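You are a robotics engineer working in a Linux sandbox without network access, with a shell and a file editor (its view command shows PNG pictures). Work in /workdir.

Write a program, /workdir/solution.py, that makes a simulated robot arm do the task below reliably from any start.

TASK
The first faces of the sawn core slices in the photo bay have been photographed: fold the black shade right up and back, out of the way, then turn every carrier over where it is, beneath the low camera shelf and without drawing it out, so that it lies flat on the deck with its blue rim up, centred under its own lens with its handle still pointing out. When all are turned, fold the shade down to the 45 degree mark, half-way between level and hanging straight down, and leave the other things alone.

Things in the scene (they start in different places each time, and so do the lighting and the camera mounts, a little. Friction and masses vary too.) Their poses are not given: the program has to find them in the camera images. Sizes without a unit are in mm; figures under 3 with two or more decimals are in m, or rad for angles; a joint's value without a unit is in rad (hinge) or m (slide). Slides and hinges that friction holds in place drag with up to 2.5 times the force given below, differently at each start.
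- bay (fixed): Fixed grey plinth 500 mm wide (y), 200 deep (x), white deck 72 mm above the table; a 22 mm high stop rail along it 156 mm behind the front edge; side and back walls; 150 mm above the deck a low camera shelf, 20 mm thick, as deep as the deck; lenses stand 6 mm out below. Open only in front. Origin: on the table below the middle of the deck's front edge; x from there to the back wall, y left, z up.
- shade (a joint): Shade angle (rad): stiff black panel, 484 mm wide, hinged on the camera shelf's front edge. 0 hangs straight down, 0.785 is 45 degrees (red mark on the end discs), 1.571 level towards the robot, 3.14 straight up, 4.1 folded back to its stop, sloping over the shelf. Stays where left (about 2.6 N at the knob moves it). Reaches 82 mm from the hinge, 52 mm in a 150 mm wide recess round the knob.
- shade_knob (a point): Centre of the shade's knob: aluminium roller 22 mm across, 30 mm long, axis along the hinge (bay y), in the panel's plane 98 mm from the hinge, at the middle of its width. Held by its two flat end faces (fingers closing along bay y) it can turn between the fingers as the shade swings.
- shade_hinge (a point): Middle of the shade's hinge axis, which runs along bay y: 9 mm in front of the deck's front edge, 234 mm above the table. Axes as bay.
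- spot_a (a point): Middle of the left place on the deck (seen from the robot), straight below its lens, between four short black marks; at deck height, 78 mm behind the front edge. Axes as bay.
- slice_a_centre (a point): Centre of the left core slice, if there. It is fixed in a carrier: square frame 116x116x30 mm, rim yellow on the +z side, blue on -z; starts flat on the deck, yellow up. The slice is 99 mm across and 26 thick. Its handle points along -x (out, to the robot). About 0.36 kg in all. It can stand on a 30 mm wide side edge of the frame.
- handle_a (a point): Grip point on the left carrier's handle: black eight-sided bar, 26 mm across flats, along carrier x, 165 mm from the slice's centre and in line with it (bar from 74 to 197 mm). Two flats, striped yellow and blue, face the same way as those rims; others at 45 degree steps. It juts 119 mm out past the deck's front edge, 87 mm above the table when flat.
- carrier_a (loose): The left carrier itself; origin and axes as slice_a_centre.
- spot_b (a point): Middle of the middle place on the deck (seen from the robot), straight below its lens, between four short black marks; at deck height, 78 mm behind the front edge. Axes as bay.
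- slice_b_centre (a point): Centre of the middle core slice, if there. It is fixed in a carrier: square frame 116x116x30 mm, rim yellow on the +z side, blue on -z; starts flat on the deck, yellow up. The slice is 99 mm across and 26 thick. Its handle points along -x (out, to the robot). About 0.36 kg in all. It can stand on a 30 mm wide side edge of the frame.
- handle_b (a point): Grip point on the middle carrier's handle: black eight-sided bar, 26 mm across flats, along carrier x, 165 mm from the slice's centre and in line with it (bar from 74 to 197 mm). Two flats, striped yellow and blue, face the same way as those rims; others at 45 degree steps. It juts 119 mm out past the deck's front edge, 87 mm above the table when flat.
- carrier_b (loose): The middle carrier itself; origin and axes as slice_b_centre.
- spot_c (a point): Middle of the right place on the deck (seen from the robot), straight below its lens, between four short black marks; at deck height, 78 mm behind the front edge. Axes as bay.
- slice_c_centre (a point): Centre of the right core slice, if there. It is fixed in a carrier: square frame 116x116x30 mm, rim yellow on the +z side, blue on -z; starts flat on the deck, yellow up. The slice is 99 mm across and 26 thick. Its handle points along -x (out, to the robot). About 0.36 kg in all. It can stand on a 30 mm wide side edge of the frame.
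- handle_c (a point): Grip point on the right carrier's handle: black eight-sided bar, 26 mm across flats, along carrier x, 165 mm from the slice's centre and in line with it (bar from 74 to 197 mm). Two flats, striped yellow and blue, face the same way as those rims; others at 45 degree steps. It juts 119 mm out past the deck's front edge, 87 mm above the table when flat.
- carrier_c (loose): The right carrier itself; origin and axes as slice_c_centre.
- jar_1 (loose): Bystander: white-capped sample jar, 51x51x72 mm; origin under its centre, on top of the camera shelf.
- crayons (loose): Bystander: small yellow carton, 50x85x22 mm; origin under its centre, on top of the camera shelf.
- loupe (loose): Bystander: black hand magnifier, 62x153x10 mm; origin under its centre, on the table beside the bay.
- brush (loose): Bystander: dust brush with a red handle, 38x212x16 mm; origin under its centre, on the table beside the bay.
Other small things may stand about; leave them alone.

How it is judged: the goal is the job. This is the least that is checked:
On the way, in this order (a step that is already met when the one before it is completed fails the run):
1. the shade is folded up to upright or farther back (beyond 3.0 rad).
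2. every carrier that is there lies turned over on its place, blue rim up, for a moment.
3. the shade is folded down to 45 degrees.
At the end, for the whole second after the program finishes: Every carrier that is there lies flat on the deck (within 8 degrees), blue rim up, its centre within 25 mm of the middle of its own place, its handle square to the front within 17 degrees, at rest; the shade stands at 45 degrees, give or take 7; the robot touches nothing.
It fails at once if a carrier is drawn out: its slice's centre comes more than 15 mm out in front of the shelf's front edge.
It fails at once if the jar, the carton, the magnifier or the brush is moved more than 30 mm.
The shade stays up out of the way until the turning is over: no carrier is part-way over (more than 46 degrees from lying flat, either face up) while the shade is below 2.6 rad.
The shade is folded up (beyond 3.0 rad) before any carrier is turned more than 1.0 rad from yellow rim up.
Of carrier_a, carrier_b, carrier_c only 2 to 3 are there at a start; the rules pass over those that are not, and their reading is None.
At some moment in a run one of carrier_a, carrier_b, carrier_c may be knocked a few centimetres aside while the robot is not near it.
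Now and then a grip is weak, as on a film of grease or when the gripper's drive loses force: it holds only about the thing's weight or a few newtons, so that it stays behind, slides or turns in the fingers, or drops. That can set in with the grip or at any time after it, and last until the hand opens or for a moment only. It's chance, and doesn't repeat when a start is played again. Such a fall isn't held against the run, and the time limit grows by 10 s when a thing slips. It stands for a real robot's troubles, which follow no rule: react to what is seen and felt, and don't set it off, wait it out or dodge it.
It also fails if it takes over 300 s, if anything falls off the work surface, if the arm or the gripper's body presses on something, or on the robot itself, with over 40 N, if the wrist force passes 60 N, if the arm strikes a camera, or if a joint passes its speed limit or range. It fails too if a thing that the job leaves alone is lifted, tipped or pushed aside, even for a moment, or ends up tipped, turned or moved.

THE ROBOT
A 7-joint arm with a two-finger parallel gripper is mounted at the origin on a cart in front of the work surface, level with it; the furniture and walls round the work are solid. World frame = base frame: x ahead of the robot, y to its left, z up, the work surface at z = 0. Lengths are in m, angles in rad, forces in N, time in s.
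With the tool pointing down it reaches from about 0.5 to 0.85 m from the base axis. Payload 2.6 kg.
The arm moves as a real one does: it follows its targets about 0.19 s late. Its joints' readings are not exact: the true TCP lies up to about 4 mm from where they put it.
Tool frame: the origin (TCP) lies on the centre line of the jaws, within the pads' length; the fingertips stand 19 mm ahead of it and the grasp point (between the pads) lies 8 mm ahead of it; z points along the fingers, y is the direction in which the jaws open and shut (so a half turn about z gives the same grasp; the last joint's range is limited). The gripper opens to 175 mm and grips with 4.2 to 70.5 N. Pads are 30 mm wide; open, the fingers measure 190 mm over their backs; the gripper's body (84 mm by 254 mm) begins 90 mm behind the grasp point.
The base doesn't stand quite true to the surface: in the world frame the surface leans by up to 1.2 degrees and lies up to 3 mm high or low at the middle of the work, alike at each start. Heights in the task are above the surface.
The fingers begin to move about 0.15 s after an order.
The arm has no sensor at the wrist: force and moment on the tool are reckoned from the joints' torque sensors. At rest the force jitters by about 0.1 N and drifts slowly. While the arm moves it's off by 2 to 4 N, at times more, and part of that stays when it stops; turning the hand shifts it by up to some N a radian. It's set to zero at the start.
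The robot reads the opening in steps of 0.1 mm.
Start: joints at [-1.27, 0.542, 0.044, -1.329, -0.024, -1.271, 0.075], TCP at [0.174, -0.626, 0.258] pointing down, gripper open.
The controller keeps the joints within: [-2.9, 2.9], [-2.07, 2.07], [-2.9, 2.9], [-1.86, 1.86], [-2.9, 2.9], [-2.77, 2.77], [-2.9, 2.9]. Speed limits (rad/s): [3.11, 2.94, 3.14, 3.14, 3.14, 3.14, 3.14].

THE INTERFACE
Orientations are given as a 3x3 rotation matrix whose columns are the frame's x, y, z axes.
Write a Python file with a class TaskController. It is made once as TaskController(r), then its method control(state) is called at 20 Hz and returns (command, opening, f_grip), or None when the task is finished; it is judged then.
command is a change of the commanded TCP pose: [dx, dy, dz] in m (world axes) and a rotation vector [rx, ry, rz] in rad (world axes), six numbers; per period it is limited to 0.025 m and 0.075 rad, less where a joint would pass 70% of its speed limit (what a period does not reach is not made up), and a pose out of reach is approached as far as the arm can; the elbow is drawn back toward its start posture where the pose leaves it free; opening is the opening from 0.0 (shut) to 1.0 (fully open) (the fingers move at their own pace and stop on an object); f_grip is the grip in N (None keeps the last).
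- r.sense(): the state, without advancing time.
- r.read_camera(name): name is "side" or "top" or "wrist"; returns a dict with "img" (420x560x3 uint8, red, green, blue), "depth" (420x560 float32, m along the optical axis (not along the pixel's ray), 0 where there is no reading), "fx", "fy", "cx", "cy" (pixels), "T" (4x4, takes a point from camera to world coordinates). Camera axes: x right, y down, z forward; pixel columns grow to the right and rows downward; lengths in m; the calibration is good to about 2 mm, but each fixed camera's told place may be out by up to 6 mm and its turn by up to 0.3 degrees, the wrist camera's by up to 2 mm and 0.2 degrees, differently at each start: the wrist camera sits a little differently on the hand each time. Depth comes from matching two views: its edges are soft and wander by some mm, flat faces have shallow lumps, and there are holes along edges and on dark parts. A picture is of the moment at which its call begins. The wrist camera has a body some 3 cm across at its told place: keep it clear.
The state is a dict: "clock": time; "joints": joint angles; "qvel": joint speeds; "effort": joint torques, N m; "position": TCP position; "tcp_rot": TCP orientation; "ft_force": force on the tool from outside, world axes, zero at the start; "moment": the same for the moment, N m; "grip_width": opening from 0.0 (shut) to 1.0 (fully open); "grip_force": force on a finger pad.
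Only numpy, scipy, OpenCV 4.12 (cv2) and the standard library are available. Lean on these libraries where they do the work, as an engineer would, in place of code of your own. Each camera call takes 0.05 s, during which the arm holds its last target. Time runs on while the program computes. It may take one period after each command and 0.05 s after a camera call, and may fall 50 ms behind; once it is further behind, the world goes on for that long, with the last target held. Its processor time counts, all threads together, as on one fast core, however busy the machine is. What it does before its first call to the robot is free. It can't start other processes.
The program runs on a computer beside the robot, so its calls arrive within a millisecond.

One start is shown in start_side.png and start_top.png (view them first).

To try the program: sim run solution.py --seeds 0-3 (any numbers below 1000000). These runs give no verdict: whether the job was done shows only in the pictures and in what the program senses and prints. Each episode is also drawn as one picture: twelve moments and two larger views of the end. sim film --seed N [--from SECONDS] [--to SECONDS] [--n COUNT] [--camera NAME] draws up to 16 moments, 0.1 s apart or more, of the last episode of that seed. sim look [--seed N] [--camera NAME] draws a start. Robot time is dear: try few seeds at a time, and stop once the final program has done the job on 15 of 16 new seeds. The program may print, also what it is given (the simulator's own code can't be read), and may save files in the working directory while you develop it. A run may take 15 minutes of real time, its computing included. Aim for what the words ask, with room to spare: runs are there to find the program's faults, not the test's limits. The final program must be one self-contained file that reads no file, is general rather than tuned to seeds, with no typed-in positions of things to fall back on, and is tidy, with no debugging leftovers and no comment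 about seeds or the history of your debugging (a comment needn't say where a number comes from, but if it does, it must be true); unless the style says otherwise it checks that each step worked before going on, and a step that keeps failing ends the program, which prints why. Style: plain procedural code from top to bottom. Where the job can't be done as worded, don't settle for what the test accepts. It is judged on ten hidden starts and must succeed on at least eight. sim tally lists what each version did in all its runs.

View /workdir/start_side.png

View /workdir/start_top.png

```bash
cd /workdir; ls -la; sim --help; sim run --help; sim look --help; sim film --help; nproc; python3 -c "import matplotlib; print(1)"
```

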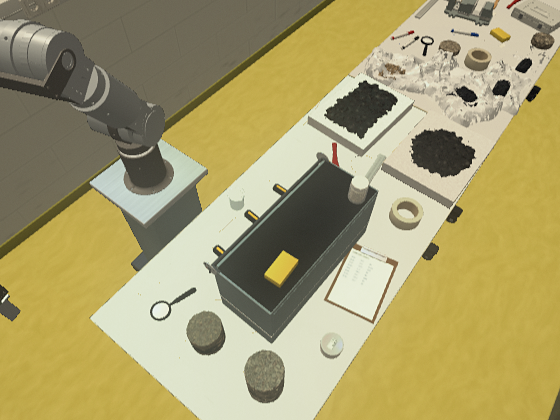

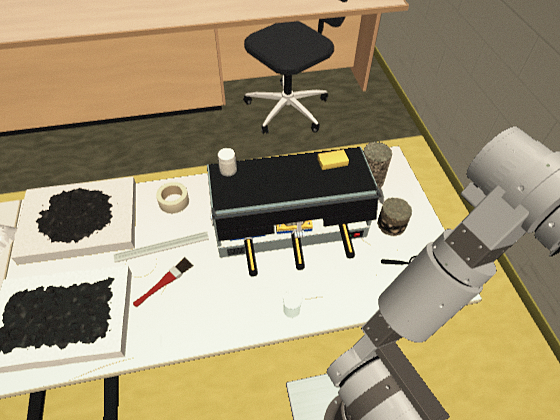

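```text
total 740
drwxr-xr-x  3 agent agent   4096 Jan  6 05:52 .
drwxr-xr-x 23 root  root    4096 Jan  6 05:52 ..
drwxr-xr-x  2 agent agent   4096 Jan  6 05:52 pics
-rw-r--r--  1 agent agent 333212 Jan  1  1970 start_side.png
-rw-r--r--  1 agent agent 407558 Jan  1  1970 start_top.png
usage: sim [-h] {run,look,film,tally} ...

positional arguments:
  {run,look,film,tally}

options:
  -h, --help            show this help message and exit
usage: sim run [-h] [--seeds SEEDS] [--film] program

positional arguments:
  program

options:
  -h, --help     show this help message and exit
  --seeds SEEDS
  --film
usage: sim look [-h] [--seed SEED] [--camera CAMERA]

options:
  -h, --help       show this help message and exit
  --seed SEED
  --camera CAMERA
usage: sim film [-h] [--seed SEED] [--from START] [--to STOP] [--n N]
                [--camera CAMERA]

options:
  -h, --help       show this help message and exit
  --seed SEED
  --from START
  --to STOP
  --n N
  --camera CAMERA
4
Traceback (most recent call last):
  File "<string>", line 1, in <module>
    import matplotlib; print(1)
    ^^^^^^^^^^^^^^^^^
ModuleNotFoundError: No module named 'matplotlib'
```

```bash
cd /workdir; mkdir -p dev; cat > dev/p1.py <<'E'
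import numpy as np, pickle, time
class TaskController:
    def __init__(s,r):
        s.r=r; s.log=[]; s.k=0
        s.c={n:r.read_camera(n) for n in ('side','top','wrist')}
        print(r.sense())
        for n,c in s.c.items(): print(n,c['fx'],c['fy'],c['cx'],c['cy'],c['T'])
        s.seq=[]
        def add(v,n): s.seq+= [np.array(v,float)]*n+[np.zeros(6)]*8
        add([0,0,.01,0,0,0],25)
        add([.01,0.003,0,0,0,0],25)
        add([0,0,0,0,0,.04],25)
        add([0,0.01,0,0,-.03,0],25)
        add([0,0.01,0,.03,0,0],25)
        add([0.005,0,0,-.03,-.02,0],25)
    def control(s,st):
        s.log.append(st)
        if s.k>=len(s.seq):
            s.c['w2']=s.r.read_camera('wrist')
            pickle.dump((s.c,s.log),open('/workdir/dev/d1.pkl','wb')); return None
        s.k+=1
        return s.seq[s.k-1],1.0,None
E
sim run dev/p1.py --seeds 0; for s in 1 2 3; do sim look --seed $s; done; ls pics
```

```text
seed 0: ran (11.4 s)
  peaks (forces smoothed over 0.04 s; joint_speed as a share of its limit): {'wrist_N': 2.27, 'joint_speed': 0.67}
  printed:
    {'clock': 0.15, 'joints': array([-1.27017275,  0.54309109,  0.04457851, -1.32978946, -0.02381787,
           -1.27076886,  0.07500126]), 'qvel': array([-2.16010481e-04, -6.05925412e-05, -1.58595904e-04, -1.70228840e-04,
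           -2.19782240e-04, -3.32206438e-04, -6.73000605e-05]), 'effort': array([-1.28845079e+00, -5.21797685e+01, -2.42329386e+00,  1.70157720e+01,
           -9.33601691e-01, -5.62698912e-02,  1.62237309e-02]), 'position': array([ 0.17388993, -0.6259327 ,  0.25664   ]), 'tcp_rot': array([[ 2.67568755e-01, -9.63538738e-01, -2.48325600e-04],
           [-9.63537520e-01, -2.67568814e-01,  1.54171008e-03],
           [-1.55194157e-03, -1.73242414e-04, -9.99998781e-01]]), 'ft_force': array([-0.01861835,  0.03786765, -0.03970486]), 'moment': array([ 0.00660159,  0.00411966, -0.00157696]), 'grip_force': 0.0, 'grip_width': 1.0001141943587988}
    side 429.77703739107733 429.77703739107733 285.49528865969614 210.92079548011313 [[ 0.8081173   0.49529408 -0.31879492  0.99017257]
     [ 0.58897124 -0.67239233  0.44833183 -0.51354408]
     [ 0.00770084 -0.55006575 -0.83508584  1.25087206]
     [ 0.          0.          0.          1.        ]]
    top 435.3810046257631 435.3810046257631 282.34698690771256 213.05270270540944 [[-0.23794139 -0.75293163  0.61357792 -0.21037583]
     [-0.97114957  0.1947594  -0.13761279  0.27726523]
     [-0.01588705 -0.62861971 -0.77755055  1.18233762]
     [ 0.          0.          0.          1.        ]]
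    wrist 303.35820898737427 303.35820898737427 278.9120588343433 205.28408895411667 [[-9.63688208e-01 -2.60137724e-01 -6.02777160e-02  1.72829988e-01]
     [-2.67029996e-01  9.38694320e-01  2.18054935e-01 -6.98127523e-01]
     [-1.41965046e-04  2.26232928e-01 -9.74073222e-01  4.33987882e-01]
     [ 0.00000000e+00  0.00000000e+00  0.00000000e+00  1.00000000e+00]]
seed 0 drawn, picture: /workdir/pics/film_1_0.png
1 run
picture: /workdir/pics/look_1.png
picture: /workdir/pics/look_2.png
picture: /workdir/pics/look_3.png
film_1_0.png
look_1.png
look_2.png
look_3.png
```

View /workdir/pics/film_1_0.png

View /workdir/pics/look_1.png

View /workdir/pics/look_2.png

View /workdir/pics/look_3.png

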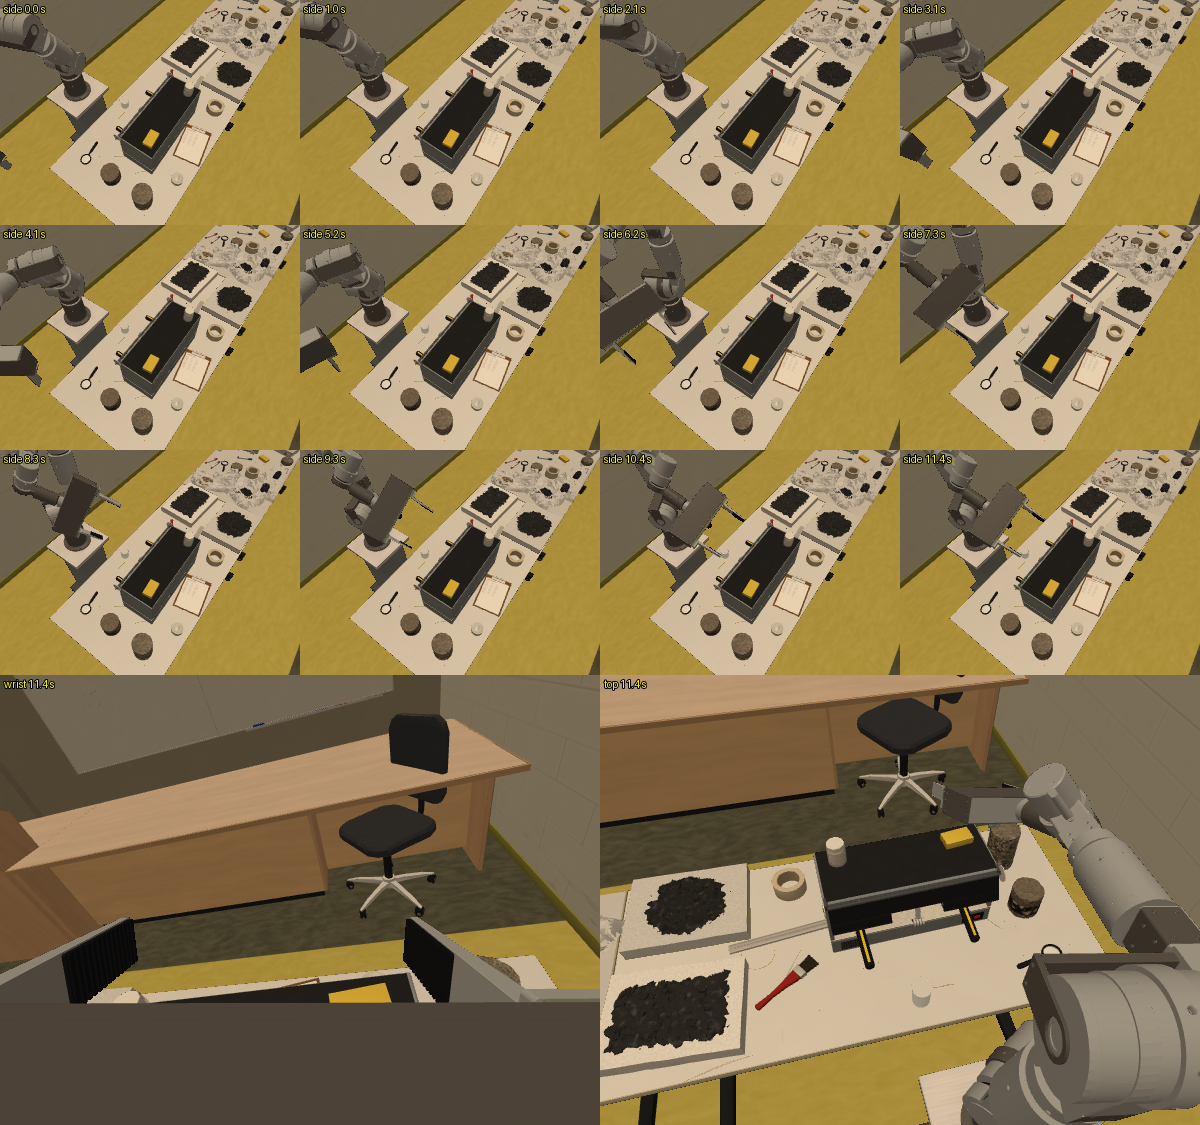

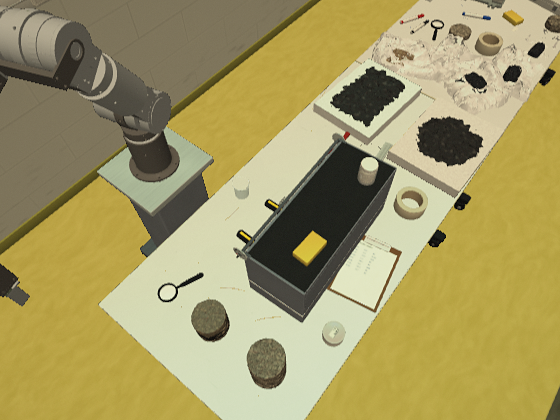

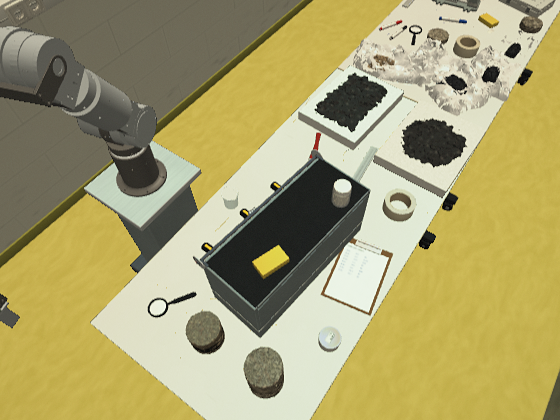

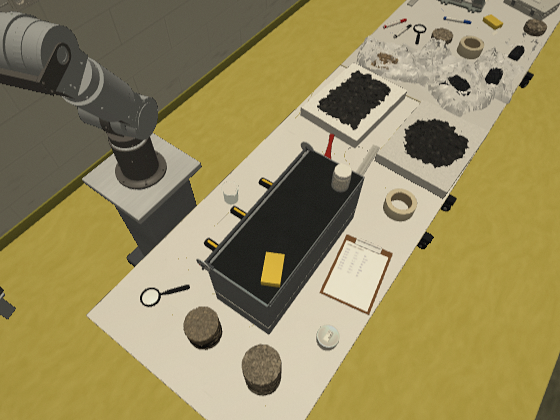

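```bash
cd /workdir; cat > dev/fit.py <<'E'
import numpy as np,pickle,cv2
from scipy.optimize import least_squares
from scipy.spatial.transform import Rotation as Ro
np.set_printoptions(precision=4,suppress=True,linewidth=150)
c,log=pickle.load(open('dev/d1.pkl','rb'))
Q=np.array([s['joints'] for s in log]);P=np.array([s['position'] for s in log]);R=np.array([s['tcp_rot'] for s in log])
for s in log[::12]: print(round(s['clock'],2),s['joints'],s['position'],s['ft_force'])
def fk(x,Q):
    Rr=np.tile(np.eye(3),(len(Q),1,1));p=np.zeros((len(Q),3))
    for i in range(7):
        w=x[6*i:6*i+3];w=w/np.linalg.norm(w);o=x[6*i+3:6*i+6]
        Ri=Ro.from_rotvec(Q[:,i:i+1]*w).as_matrix()
        p=p+np.einsum('nij,nj->ni',Rr,o-Ri@o);Rr=Rr@Ri
    return p+Rr@x[42:45],Rr@Ro.from_rotvec(x[45:48]).as_matrix()
def res(x):
    p,r=fk(x,Q[::2])
    reg=[[np.linalg.norm(x[6*i:6*i+3])-1,x[6*i:6*i+3]@x[6*i+3:6*i+6]] for i in range(7)]
    return np.r_[(p-P[::2]).ravel(),(r-R[::2]).ravel()*.3,np.ravel(reg)]
best=None
import itertools
for s4,s6 in itertools.product((1,-1),(1,-1)):
    x=np.r_[0,0,1,0,0,0, 0,1,0,0,0,.3, 0,0,1,0,0,0, 0,s4,0,0,0,.7, 0,0,1,0,0,0, 0,s6,0,0,0,1.1,0,0,1,0,0,0,0,0,1.4,0,0,1.]
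    o=least_squares(res,x,max_nfev=60);print(s4,s6,o.cost)
    if best is None or o.cost<best.cost:best=o
print(best.x.reshape(-1,6))
T=np.eye(4);T[:3,:3]=R[-1];T[:3,3]=P[-1]
print(np.linalg.inv(T)@c['w2']['T'])
def cloud(c):
    v,u=np.mgrid[:420,:560];d=c['depth']
    return np.dstack([(u-c['cx'])/c['fx']*d,(v-c['cy'])/c['fy']*d,d])@c['T'][:3,:3].T+c['T'][:3,3]
ims=[]
for n in('top','side'):
    p=cloud(c[n]).reshape(-1,3);col=c[n]['img'].reshape(-1,3)[:,::-1];m=(c[n]['depth'].ravel()>0)&(p[:,2]>-.05)&(p[:,2]<.4)
    p=p[m];col=col[m];o=np.argsort(p[:,2]);im=np.full((1100,800,3),(120,60,60),np.uint8)
    for q,k in zip(p[o],col[o]):
        if .25<q[0]<1.05:
            cv2.circle(im,(int(400-q[1]*1000),int((1.05-q[0])*1000)),1,k.tolist(),-1)
            if abs(q[1])<.2: cv2.circle(im,(int((q[0]-.25)*1000),int(1090-q[2]*1000)),1,k.tolist(),-1)
    ims.append(im)
cv2.imwrite('dev/o.png',np.hstack(ims))
E
python3 dev/fit.py
```

View /workdir/dev/o.png

```text
0.15 [-1.2702  0.5431  0.0446 -1.3298 -0.0238 -1.2708  0.075 ] [ 0.1739 -0.6259  0.2566] [-0.0186  0.0379 -0.0397]
0.75 [-1.2803  0.5039  0.0647 -1.1812 -0.031  -1.4575  0.0795] [ 0.1744 -0.6265  0.3402] [-0.1115  0.9467 -1.0634]
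1.35 [-1.3     0.5042  0.1183 -0.8763 -0.0583 -1.7619  0.0918] [ 0.1743 -0.6262  0.4618] [-0.7149 -0.6143 -0.6703]
1.95 [-1.3049  0.5333  0.1557 -0.7101 -0.0844 -1.9033  0.1058] [ 0.1753 -0.6255  0.5072] [-0.9005  0.9618 -1.5136]
2.55 [-1.1357  0.5544  0.1867 -0.6716 -0.1038 -1.9217  0.2859] [ 0.2878 -0.5919  0.5077] [-0.2505  0.1066 -0.513 ]
3.15 [-0.9542  0.6571  0.2442 -0.4836 -0.1638 -2.0101  0.4674] [ 0.4075 -0.5558  0.5079] [-0.1159 -0.0964 -1.2217]
3.75 [-0.9325  0.6803  0.2696 -0.4394 -0.1886 -2.0326  0.395 ] [ 0.4238 -0.5515  0.5075] [-1.8818  1.0771 -2.1592]
4.35 [-0.9513  0.6706  0.3274 -0.4568 -0.2248 -2.0317 -0.0627] [ 0.4235 -0.5512  0.5075] [-5.7454 -0.8648 -2.5504]
4.95 [-0.965   0.6642  0.3679 -0.469  -0.2492 -2.0303 -0.4669] [ 0.4236 -0.5511  0.5075] [-7.7574 -1.4339 -1.6926]
5.55 [-1.0178  0.4328  0.2845 -0.8675 -0.0099 -1.743  -0.474 ] [ 0.4249 -0.4985  0.5081] [-7.5014 -0.9652 -0.5592]
6.15 [-1.0522  0.0738  0.163  -1.4116  0.3954 -1.3344 -0.6254] [ 0.424  -0.3782  0.508 ] [-5.7752 -1.4249 -2.6386]
6.75 [-0.9838 -0.1036  0.0472 -1.6756  0.6474 -1.1529 -0.7794] [ 0.4242 -0.3025  0.5089] [-5.6915 -0.7879 -4.2292]
7.35 [-0.9034 -0.1309  0.0014 -1.7132  0.7423 -1.2771 -0.6227] [ 0.4246 -0.2188  0.5071] [-5.4041 -1.5625 -2.5526]
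7.95 [-0.7683 -0.1758 -0.0619 -1.8237  0.9182 -1.3702 -0.4207] [ 0.4248 -0.0989  0.5071] [-6.7373 -0.6597  0.1498]
8.55 [-0.4623 -0.1757 -0.2709 -1.8582  0.9665 -1.3161 -0.3273] [ 0.4264 -0.0537  0.5074] [-6.594   0.1     1.0665]
9.15 [ 0.3569 -0.247  -0.665  -1.8586  0.7211 -0.7865 -0.3   ] [ 0.4797 -0.0563  0.5147] [-5.0335  1.252  -1.733 ]
9.75 [ 0.529  -0.1662 -0.725  -1.8586  0.7593 -0.4488 -0.6382] [ 0.5587 -0.0744  0.5305] [-4.2073 -2.8788 -5.0174]
1 1 1.0747560989921546e-29
1 -1 7.441056862876444
-1 1 7.509242378449718
-1 -1 1.1809360957171604e-29
[[ 0.      0.      1.      0.     -0.      0.    ]
 [ 0.      1.      0.      0.     -0.      0.291 ]
 [ 0.      0.      1.      0.      0.0833 -0.    ]
 [-0.     -1.      0.     -0.      0.      0.7923]
 [-0.      0.      1.      0.      0.0135 -0.    ]
 [-0.     -1.      0.     -0.      0.      1.1968]
 [ 0.      0.      1.     -0.     -0.037   0.    ]
 [-0.     -0.037   1.5386 -0.     -0.     -3.1416]]
[[-0.0006 -0.9744 -0.2247  0.069 ]
 [ 1.     -0.0005 -0.0001  0.0203]
 [-0.     -0.2247  0.9744 -0.1775]
 [ 0.      0.      0.      1.    ]]
```

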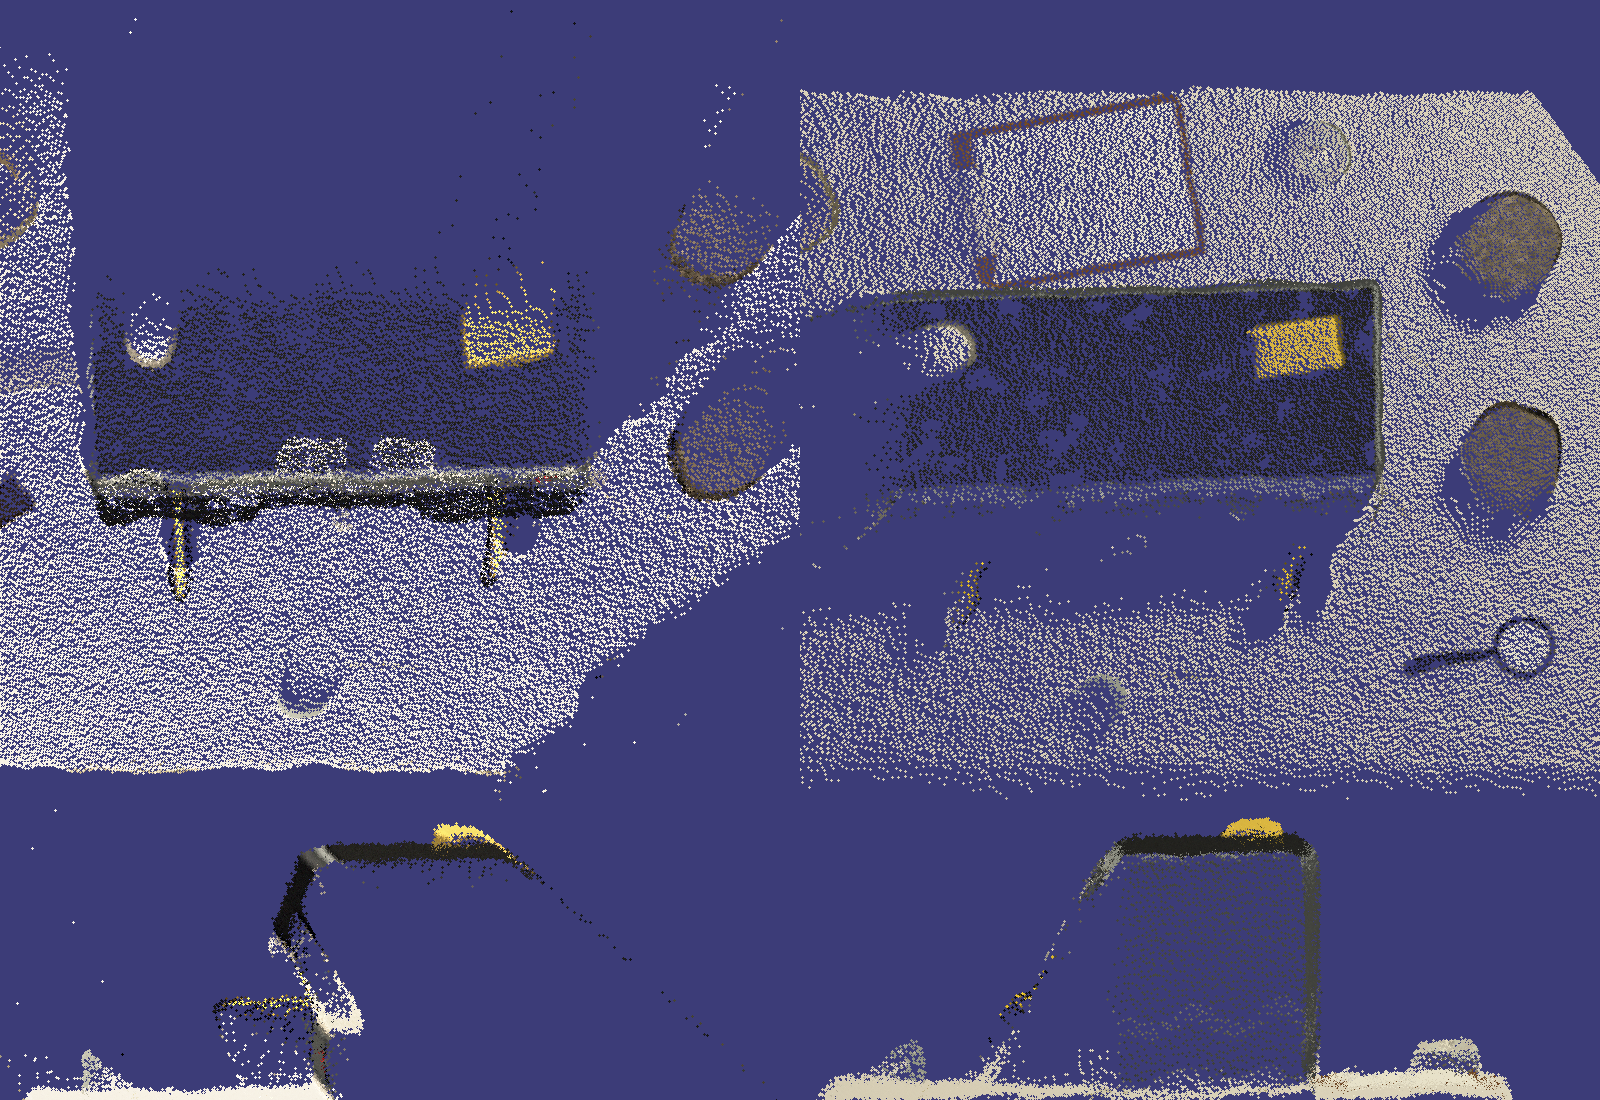

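```bash
cd /workdir; mkdir -p dev/s; cat > dev/p2.py <<'E'
import numpy as np, pickle, time,os
class TaskController:
    def __init__(s,r):
        c={n:r.read_camera(n) for n in ('side','top')}
        k='%06d'%(int(abs(c['top']['T'][0,3])*1e7)%1000000); print(k)
        pickle.dump(c,open('/workdir/dev/s/%s.pkl'%k,'wb'))
    def control(s,st): return None
E
sim run dev/p2.py --seeds 0-11 | grep -v -e peaks -e drawn -e printed | paste - -
cat > dev/u.py <<'E'
import numpy as np,pickle,cv2,glob
from scipy.spatial.transform import Rotation as Ro
np.set_printoptions(precision=4,suppress=True,linewidth=170)
def cloud(c):
    v,u=np.mgrid[:420,:560];d=c['depth']
    return np.dstack([(u-c['cx'])/c['fx']*d,(v-c['cy'])/c['fy']*d,d])@c['T'][:3,:3].T+c['T'][:3,3]
def grid(ims,n):
    ims=list(ims)
    while len(ims)%n: ims.append(ims[0]*0)
    return np.vstack([np.hstack(ims[i:i+n]) for i in range(0,len(ims),n)])
E
cd dev; python3 -c "
from u import *
ims=[]
for f in sorted(glob.glob('s/*.pkl')):
    c=pickle.load(open(f,'rb'));im=cv2.resize(c['top']['img'][120:330,170:440,::-1],None,fx=2.2,fy=2.2,interpolation=cv2.INTER_CUBIC);cv2.putText(im,f,(5,20),0,.6,(0,0,255),2);ims.append(im)
cv2.imwrite('o.png',grid(ims,3))"
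```

View /workdir/dev/o.png

```text
seed 0: ran (1.4 s)	    103758
seed 1: ran (1.4 s)	    105490
seed 2: ran (1.4 s)	    245944
seed 3: ran (1.4 s)	    092888
seed 4: ran (1.4 s)	    086263
seed 5: ran (1.4 s)	    355833
seed 6: ran (1.4 s)	    276620
seed 7: ran (1.4 s)	    097786
seed 8: ran (1.4 s)	    352413
seed 9: ran (1.4 s)	    387352
seed 10: ran (1.4 s)	    216623
seed 11: ran (1.4 s)	    329972
12 run
```

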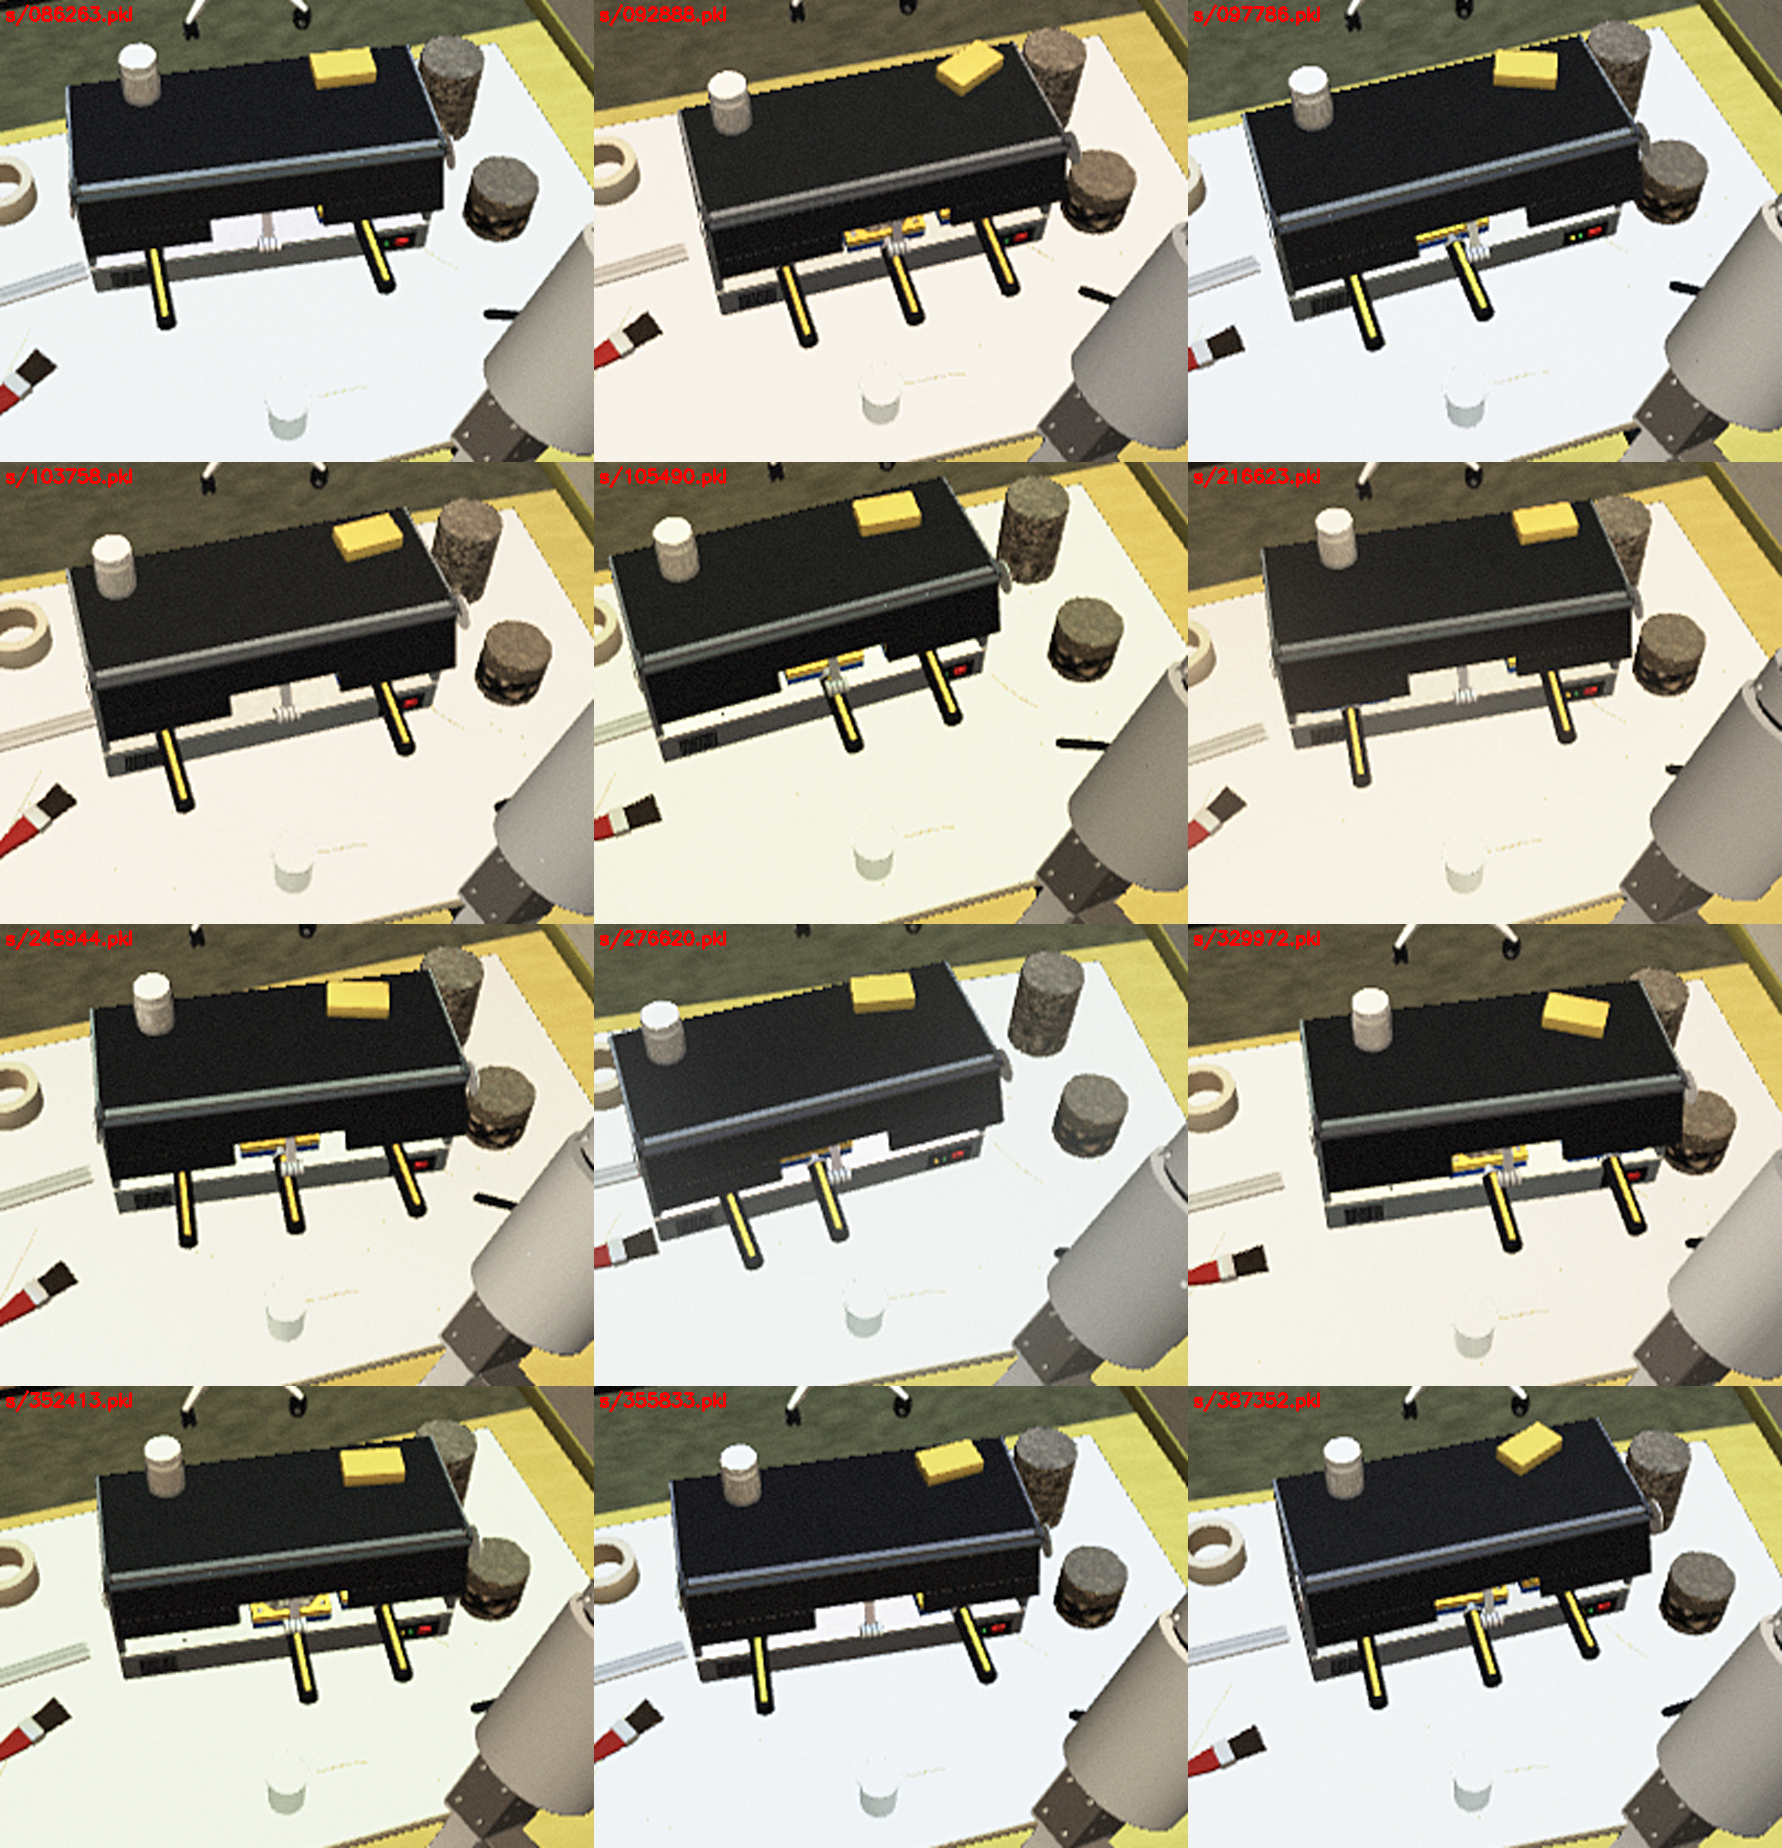

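```bash
cd /workdir/dev; cat > a.py <<'E'
from u import *
for f in sorted(glob.glob('s/*.pkl')):
    c=pickle.load(open(f,'rb'));out=[]
    for n in ('side','top'):
        p=cloud(c[n]);d=c[n]['depth'];im=c[n]['img']
        m=(d>0)&(abs(p[...,2])<.02)&(p[...,0]>.3)&(p[...,0]<.9)&(abs(p[...,1])<.45);q=p[m]
        for t in(.02,.008,.004,.003):
            k=np.linalg.lstsq(np.c_[q[:,:2],np.ones(len(q))],q[:,2],rcond=None)[0];q=q[abs(q[:,:2]@k[:2]+k[2]-q[:,2])<t]
        h=p[...,2]-p[...,:2]@k[:2]-k[2]
        m=(d>0)&(abs(h-.242)<.008)&(p[...,0]>.4)&(p[...,0]<1)&(abs(p[...,1])<.45)
        m=cv2.morphologyEx(m.astype(np.uint8),cv2.MORPH_OPEN,np.ones((3,3)))>0
        (cx,cy),(w,hh),a=cv2.minAreaRect((p[m][:,:2]*1000).astype(np.float32))
        if w>hh:w,hh,a=hh,w,a-90
        out+=[cx,cy,w,hh,a]
    a=np.radians(a);ex=np.array([np.cos(a),np.sin(a)]);ey=np.array([-ex[1],ex[0]]);o=np.array([cx,cy])/1e3-ex*(w/2e3-.015)
    X=(p[...,:2]-o)@ex;Y=(p[...,:2]-o)@ey
    m=(d>0)&(abs(Y)>.09)&(abs(Y)<.22)&(h>.175)&(h<.215)&(X<.02)&(X>-.1)
    print(f,np.round(out,1),o,k,np.polyfit(h[m],X[m],1)[0].round(2),np.median(np.arctan2(-.009-X[m],.234-h[m])).round(2))
E
python3 a.py
python3 -c "
from u import *
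c,log=pickle.load(open('d1.pkl','rb'))
cv2.imwrite('o.png',np.hstack([c['wrist']['img'],c['w2']['img']])[...,::-1])
p=(cloud(c['w2'])-log[-1]['position'])@log[-1]['tcp_rot']
print(c['w2']['depth'][240:420:10,0:140:14])
for s in log[150:]: print(round(s['clock'],2),s['joints'],s['position'],Ro.from_matrix(s['tcp_rot']@log[150]['tcp_rot'].T).as_rotvec())
"; sim film --seed 0 --n 1 --camera wrist
```

```text
s/086263.pkl [692.8  45.9 211.8 512.8  -4.9 671.7  43.1 206.  494.9  -7. ] [0.5844 0.0538] [ 0.0137  0.0187 -0.0109] 0.53 0.5
s/092888.pkl [650.3  30.1 210.8 499.4   0.1 636.   21.4 210.  509.6   0.2] [0.546  0.0211] [ 0.016   0.0152 -0.0113] 0.43 0.33
s/097786.pkl [645.2  31.5 215.  500.2  -0.5 637.3  30.  210.8 500.7  -0.6] [0.5469 0.031 ] [ 0.0182  0.0169 -0.0103] 0.54 0.59
s/103758.pkl [655.6  74.  216.3 522.1   3.9 659.1  56.  215.6 509.1   1.2] [0.5663 0.0541] [ 0.018   0.0176 -0.0172] 0.42 0.41
s/105490.pkl [690.9  90.6 207.2 503.2   3.8 673.2  94.5 212.5 495.1   3.2] [0.5821 0.0894] [ 0.0106  0.0215 -0.0059] 0.33 0.32
s/216623.pkl [693.3  24.5 207.  503.6  -4.2 686.3  13.9 211.9 499.7  -6.1] [0.5958 0.0236] [ 0.0136  0.0195 -0.0169] 0.51 0.48
s/245944.pkl [656.8  29.  211.8 497.4  -5.8 647.   20.4 203.5 500.4  -6.9] [0.5609 0.0309] [ 0.0125  0.0176 -0.0071] 0.57 0.55
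s/276620.pkl [650.1 118.7 213.7 503.3   5.6 641.9 113.5 211.8 496.4   7.5] [0.5518 0.1017] [ 0.0194  0.0138 -0.0165] 0.58 0.49
s/329972.pkl [657.5  -0.9 202.9 499.8  -2.6 637.9  -0.2 214.1 502.   -2. ] [0.5459 0.003 ] [ 0.0052  0.0159 -0.0103] 0.52 0.45
s/352413.pkl [662.9   4.  209.1 493.7  -6.3 658.6   1.3 212.  501.3  -7.3] [0.5683 0.0129] [ 0.0161  0.017  -0.0118] 0.28 0.37
s/355833.pkl [675.4  37.3 208.  491.9  -4.2 667.4  39.3 207.7 495.9  -3.2] [0.5787 0.0442] [ 0.016   0.0203 -0.0122] 0.49 0.48
s/387352.pkl [688.4  39.4 204.4 498.9   3.  685.7  37.1 216.6 510.6   4. ] [0.5926 0.0306] [ 0.0137  0.0174 -0.0066] 0.54 0.53
[[2.4123 2.3804 2.3993 2.3886 2.3907 0.     0.1718 0.1804 0.     2.4548]
 [2.4892 2.4967 2.4851 0.     0.1546 0.1567 0.1706 0.1797 0.     2.3605]
 [2.5809 2.5855 0.     0.1414 0.1479 0.1553 0.1663 0.1791 0.     0.    ]
 [0.     0.1316 0.135  0.1402 0.1457 0.1561 0.     0.1806 0.     2.1836]
 [0.1237 0.1251 0.1349 0.1423 0.1486 0.1568 0.1674 0.1815 2.1153 2.0852]
 [0.1203 0.1265 0.1344 0.142  0.1489 0.1568 0.     0.     0.     1.9772]
 [0.1216 0.125  0.1328 0.1415 0.1497 0.157  0.889  0.8879 0.4951 0.4883]
 [0.0819 0.0815 0.0824 0.0822 0.0834 0.082  0.0828 0.0822 0.0821 0.0829]
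 [0.0779 0.0779 0.0775 0.0792 0.0772 0.0778 0.0779 0.0792 0.0763 0.0776]
 [0.074  0.0746 0.0735 0.0744 0.0732 0.0742 0.0744 0.0732 0.0734 0.0743]
 [0.0704 0.0691 0.0712 0.0697 0.0697 0.0695 0.0699 0.0697 0.0706 0.0709]
 [0.0671 0.0655 0.0675 0.0673 0.0673 0.0678 0.0654 0.067  0.0669 0.0672]
 [0.0642 0.0632 0.065  0.0638 0.0637 0.0637 0.0649 0.0642 0.0627 0.0639]
 [0.0599 0.0604 0.0603 0.061  0.0618 0.0612 0.0607 0.0598 0.061  0.0622]
 [0.0578 0.0593 0.0593 0.0583 0.058  0.0585 0.0589 0.0582 0.0583 0.0587]
 [0.0582 0.0565 0.0569 0.0554 0.0562 0.0565 0.0569 0.0578 0.0555 0.0561]
 [0.0547 0.0541 0.0543 0.0542 0.0536 0.055  0.0546 0.0552 0.0539 0.0544]
 [0.0533 0.0512 0.052  0.0515 0.0513 0.0523 0.0518 0.0517 0.0527 0.0518]]
7.65 [-0.8503 -0.1536 -0.0223 -1.7604  0.8259 -1.3392 -0.5189] [ 0.4247 -0.1588  0.5071] [0. 0. 0.]
7.7 [-0.8401 -0.1575 -0.0268 -1.77    0.8409 -1.3468 -0.5023] [ 0.4247 -0.1488  0.5071] [ 0.03  0.   -0.  ]
7.75 [-0.8292 -0.1614 -0.0316 -1.78    0.8562 -1.3537 -0.4859] [ 0.4247 -0.1388  0.5071] [ 0.0599  0.     -0.    ]
7.8 [-0.8174 -0.1652 -0.0369 -1.7905  0.8717 -1.3596 -0.4697] [ 0.4247 -0.1288  0.5071] [ 0.0899  0.     -0.    ]
7.85 [-0.8042 -0.169  -0.043  -1.8014  0.8873 -1.3646 -0.4536] [ 0.4247 -0.1188  0.5071] [ 0.1198  0.     -0.0001]
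7.9 [-0.7886 -0.1726 -0.0508 -1.8126  0.9029 -1.3683 -0.4374] [ 0.4247 -0.1088  0.5071] [ 0.1497  0.0001 -0.0001]
7.95 [-0.7683 -0.1758 -0.0619 -1.8237  0.9182 -1.3702 -0.4207] [ 0.4248 -0.0989  0.5071] [ 0.1796  0.0002 -0.0003]
8.0 [-0.7381 -0.178  -0.0802 -1.8342  0.9323 -1.37   -0.4029] [ 0.4247 -0.0886  0.507 ] [0.2098 0.0007 0.    ]
8.05 [-0.6901 -0.1787 -0.112  -1.8431  0.9444 -1.3651 -0.3831] [ 0.4248 -0.0784  0.507 ] [0.2396 0.0011 0.0002]
8.1 [-0.6245 -0.1784 -0.1586 -1.8498  0.9539 -1.3551 -0.3633] [ 0.4245 -0.0692  0.5073] [ 0.2667 -0.     -0.0002]
8.15 [-0.5639 -0.1779 -0.2041 -1.8539  0.9602 -1.3466 -0.3484] [ 0.4236 -0.0625  0.5076] [ 0.2875 -0.0012 -0.0001]
8.2 [-0.5223 -0.1774 -0.235  -1.8562  0.9636 -1.341  -0.3385] [ 0.4229 -0.0581  0.5077] [ 0.3006 -0.0013  0.0008]
8.25 [-0.4982 -0.1769 -0.2509 -1.8571  0.9656 -1.3374 -0.3325] [ 0.4229 -0.055   0.5078] [ 0.3081 -0.0008  0.0026]
8.3 [-0.4857 -0.1765 -0.2575 -1.8575  0.967  -1.3352 -0.3288] [ 0.4233 -0.0528  0.5079] [ 0.3121 -0.0003  0.0046]
8.35 [-0.4803 -0.1761 -0.2597 -1.8576  0.9678 -1.3336 -0.3266] [ 0.4238 -0.0517  0.508 ] [0.3141 0.0002 0.0053]
8.4 [-0.4786 -0.1758 -0.2604 -1.8577  0.9681 -1.3326 -0.3254] [ 0.4241 -0.0516  0.5079] [0.3151 0.0004 0.0047]
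8.45 [-0.4784 -0.1756 -0.2611 -1.8579  0.9683 -1.332  -0.3247] [ 0.4241 -0.0519  0.5078] [0.3157 0.0004 0.0031]
8.5 [-0.4767 -0.1755 -0.2629 -1.858   0.9683 -1.3296 -0.3246] [ 0.4244 -0.0526  0.5077] [ 0.3152 -0.0005  0.0012]
8.55 [-0.4623 -0.1757 -0.2709 -1.8582  0.9665 -1.3161 -0.3273] [ 0.4264 -0.0537  0.5074] [ 0.3075 -0.0063 -0.0011]
8.6 [-0.4289 -0.1773 -0.2889 -1.8585  0.9604 -1.2899 -0.3322] [ 0.4295 -0.0549  0.5068] [ 0.2908 -0.0164 -0.0026]
8.65 [-0.3777 -0.1805 -0.3166 -1.8586  0.9509 -1.2542 -0.3375] [ 0.4333 -0.0556  0.5065] [ 0.2683 -0.0303 -0.0024]
8.7 [-0.3113 -0.1852 -0.3523 -1.8586  0.9383 -1.2111 -0.3419] [ 0.4374 -0.0559  0.5065] [ 0.2424 -0.0467 -0.0009]
8.75 [-0.231  -0.191  -0.3952 -1.8586  0.9218 -1.1616 -0.3434] [ 0.4418 -0.0558  0.5066] [ 0.2147 -0.0643  0.0013]
8.8 [-0.1392 -0.198  -0.4441 -1.8586  0.9004 -1.1082 -0.3402] [ 0.446  -0.0555  0.5067] [ 0.187  -0.0813  0.0041]
8.85 [-0.0395 -0.2067 -0.4967 -1.8586  0.8735 -1.0538 -0.3291] [ 0.4495 -0.0551  0.5067] [ 0.1622 -0.0959  0.0066]
8.9 [ 0.0644 -0.2175 -0.5501 -1.8586  0.84   -0.9987 -0.3112] [ 0.4527 -0.055   0.5068] [ 0.1386 -0.1091  0.0094]
8.95 [ 0.1655 -0.2296 -0.5995 -1.8586  0.8024 -0.9435 -0.2925] [ 0.4563 -0.0554  0.5074] [ 0.1132 -0.124   0.0139]
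9.0 [ 0.2471 -0.2401 -0.6362 -1.8586  0.7704 -0.8945 -0.2822] [ 0.4609 -0.0558  0.5089] [ 0.0878 -0.1422  0.021 ]
9.05 [ 0.3021 -0.2464 -0.6565 -1.8586  0.7479 -0.8536 -0.281 ] [ 0.4665 -0.0558  0.511 ] [ 0.0628 -0.1611  0.0284]
9.1 [ 0.3361 -0.2481 -0.6641 -1.8586  0.7322 -0.8183 -0.2878] [ 0.473  -0.0558  0.5129] [ 0.036  -0.1796  0.0353]
9.15 [ 0.3569 -0.247  -0.665  -1.8586  0.7211 -0.7865 -0.3   ] [ 0.4797 -0.0563  0.5147] [ 0.0078 -0.1978  0.0411]
9.2 [ 0.3707 -0.2442 -0.6646 -1.8586  0.713  -0.7567 -0.316 ] [ 0.4863 -0.058   0.5163] [-0.0212 -0.2157  0.0446]
9.25 [ 0.3814 -0.2401 -0.6641 -1.8586  0.7069 -0.728  -0.3348] [ 0.4929 -0.0603  0.5178] [-0.0507 -0.2333  0.0472]
9.3 [ 0.3912 -0.2352 -0.6638 -1.8586  0.7028 -0.6999 -0.3557] [ 0.4995 -0.0625  0.5193] [-0.0804 -0.2508  0.0502]
9.35 [ 0.4011 -0.2297 -0.6638 -1.8586  0.7004 -0.6721 -0.3784] [ 0.5062 -0.0644  0.5208] [-0.1102 -0.2684  0.054 ]
9.4 [ 0.4117 -0.2237 -0.6641 -1.8586  0.6997 -0.6445 -0.403 ] [ 0.5129 -0.0656  0.5223] [-0.1399 -0.2862  0.0589]
9.45 [ 0.4235 -0.2171 -0.6662 -1.8586  0.6999 -0.6169 -0.4294] [ 0.5196 -0.0669  0.5237] [-0.1705 -0.3038  0.0642]
9.5 [ 0.4365 -0.2099 -0.6703 -1.8586  0.7023 -0.5891 -0.4578] [ 0.5262 -0.0684  0.5251] [-0.2008 -0.3215  0.069 ]
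9.55 [ 0.4511 -0.2022 -0.6766 -1.8586  0.7077 -0.5611 -0.4885] [ 0.5328 -0.0698  0.5264] [-0.2304 -0.3395  0.0734]
9.6 [ 0.4673 -0.194  -0.685  -1.8586  0.7157 -0.533  -0.5218] [ 0.5394 -0.0711  0.5276] [-0.26   -0.3575  0.0778]
9.65 [ 0.4857 -0.1852 -0.6958 -1.8586  0.7268 -0.5047 -0.5582] [ 0.546  -0.0724  0.5288] [-0.2898 -0.3756  0.0823]
9.7 [ 0.5064 -0.1759 -0.7092 -1.8586  0.7416 -0.4762 -0.5981] [ 0.5525 -0.0735  0.5298] [-0.3195 -0.3939  0.0867]
9.75 [ 0.529  -0.1662 -0.725  -1.8586  0.7593 -0.4488 -0.6382] [ 0.5587 -0.0744  0.5305] [-0.3469 -0.4107  0.09  ]
9.8 [ 0.548  -0.158  -0.7391 -1.8586  0.7737 -0.4285 -0.6685] [ 0.5632 -0.0751  0.5305] [-0.3672 -0.4219  0.092 ]
9.85 [ 0.5605 -0.1527 -0.7484 -1.8586  0.7826 -0.416  -0.6884] [ 0.566  -0.0755  0.5303] [-0.3811 -0.4286  0.0943]
9.9 [ 0.5676 -0.1498 -0.7531 -1.8586  0.7879 -0.4085 -0.7009] [ 0.5677 -0.0754  0.5304] [-0.3898 -0.4331  0.0962]
9.95 [ 0.5713 -0.1487 -0.7551 -1.8586  0.7909 -0.4041 -0.7085] [ 0.5686 -0.0753  0.5308] [-0.395  -0.4363  0.0975]
10.0 [ 0.5731 -0.1486 -0.756  -1.8586  0.7927 -0.4015 -0.7129] [ 0.569  -0.0753  0.5312] [-0.3978 -0.4386  0.0981]
10.05 [ 0.574  -0.1486 -0.7565 -1.8586  0.7937 -0.4    -0.7155] [ 0.5692 -0.0754  0.5315] [-0.3995 -0.44    0.0982]
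picture: /workdir/dev/pics/part_0_0.png
```

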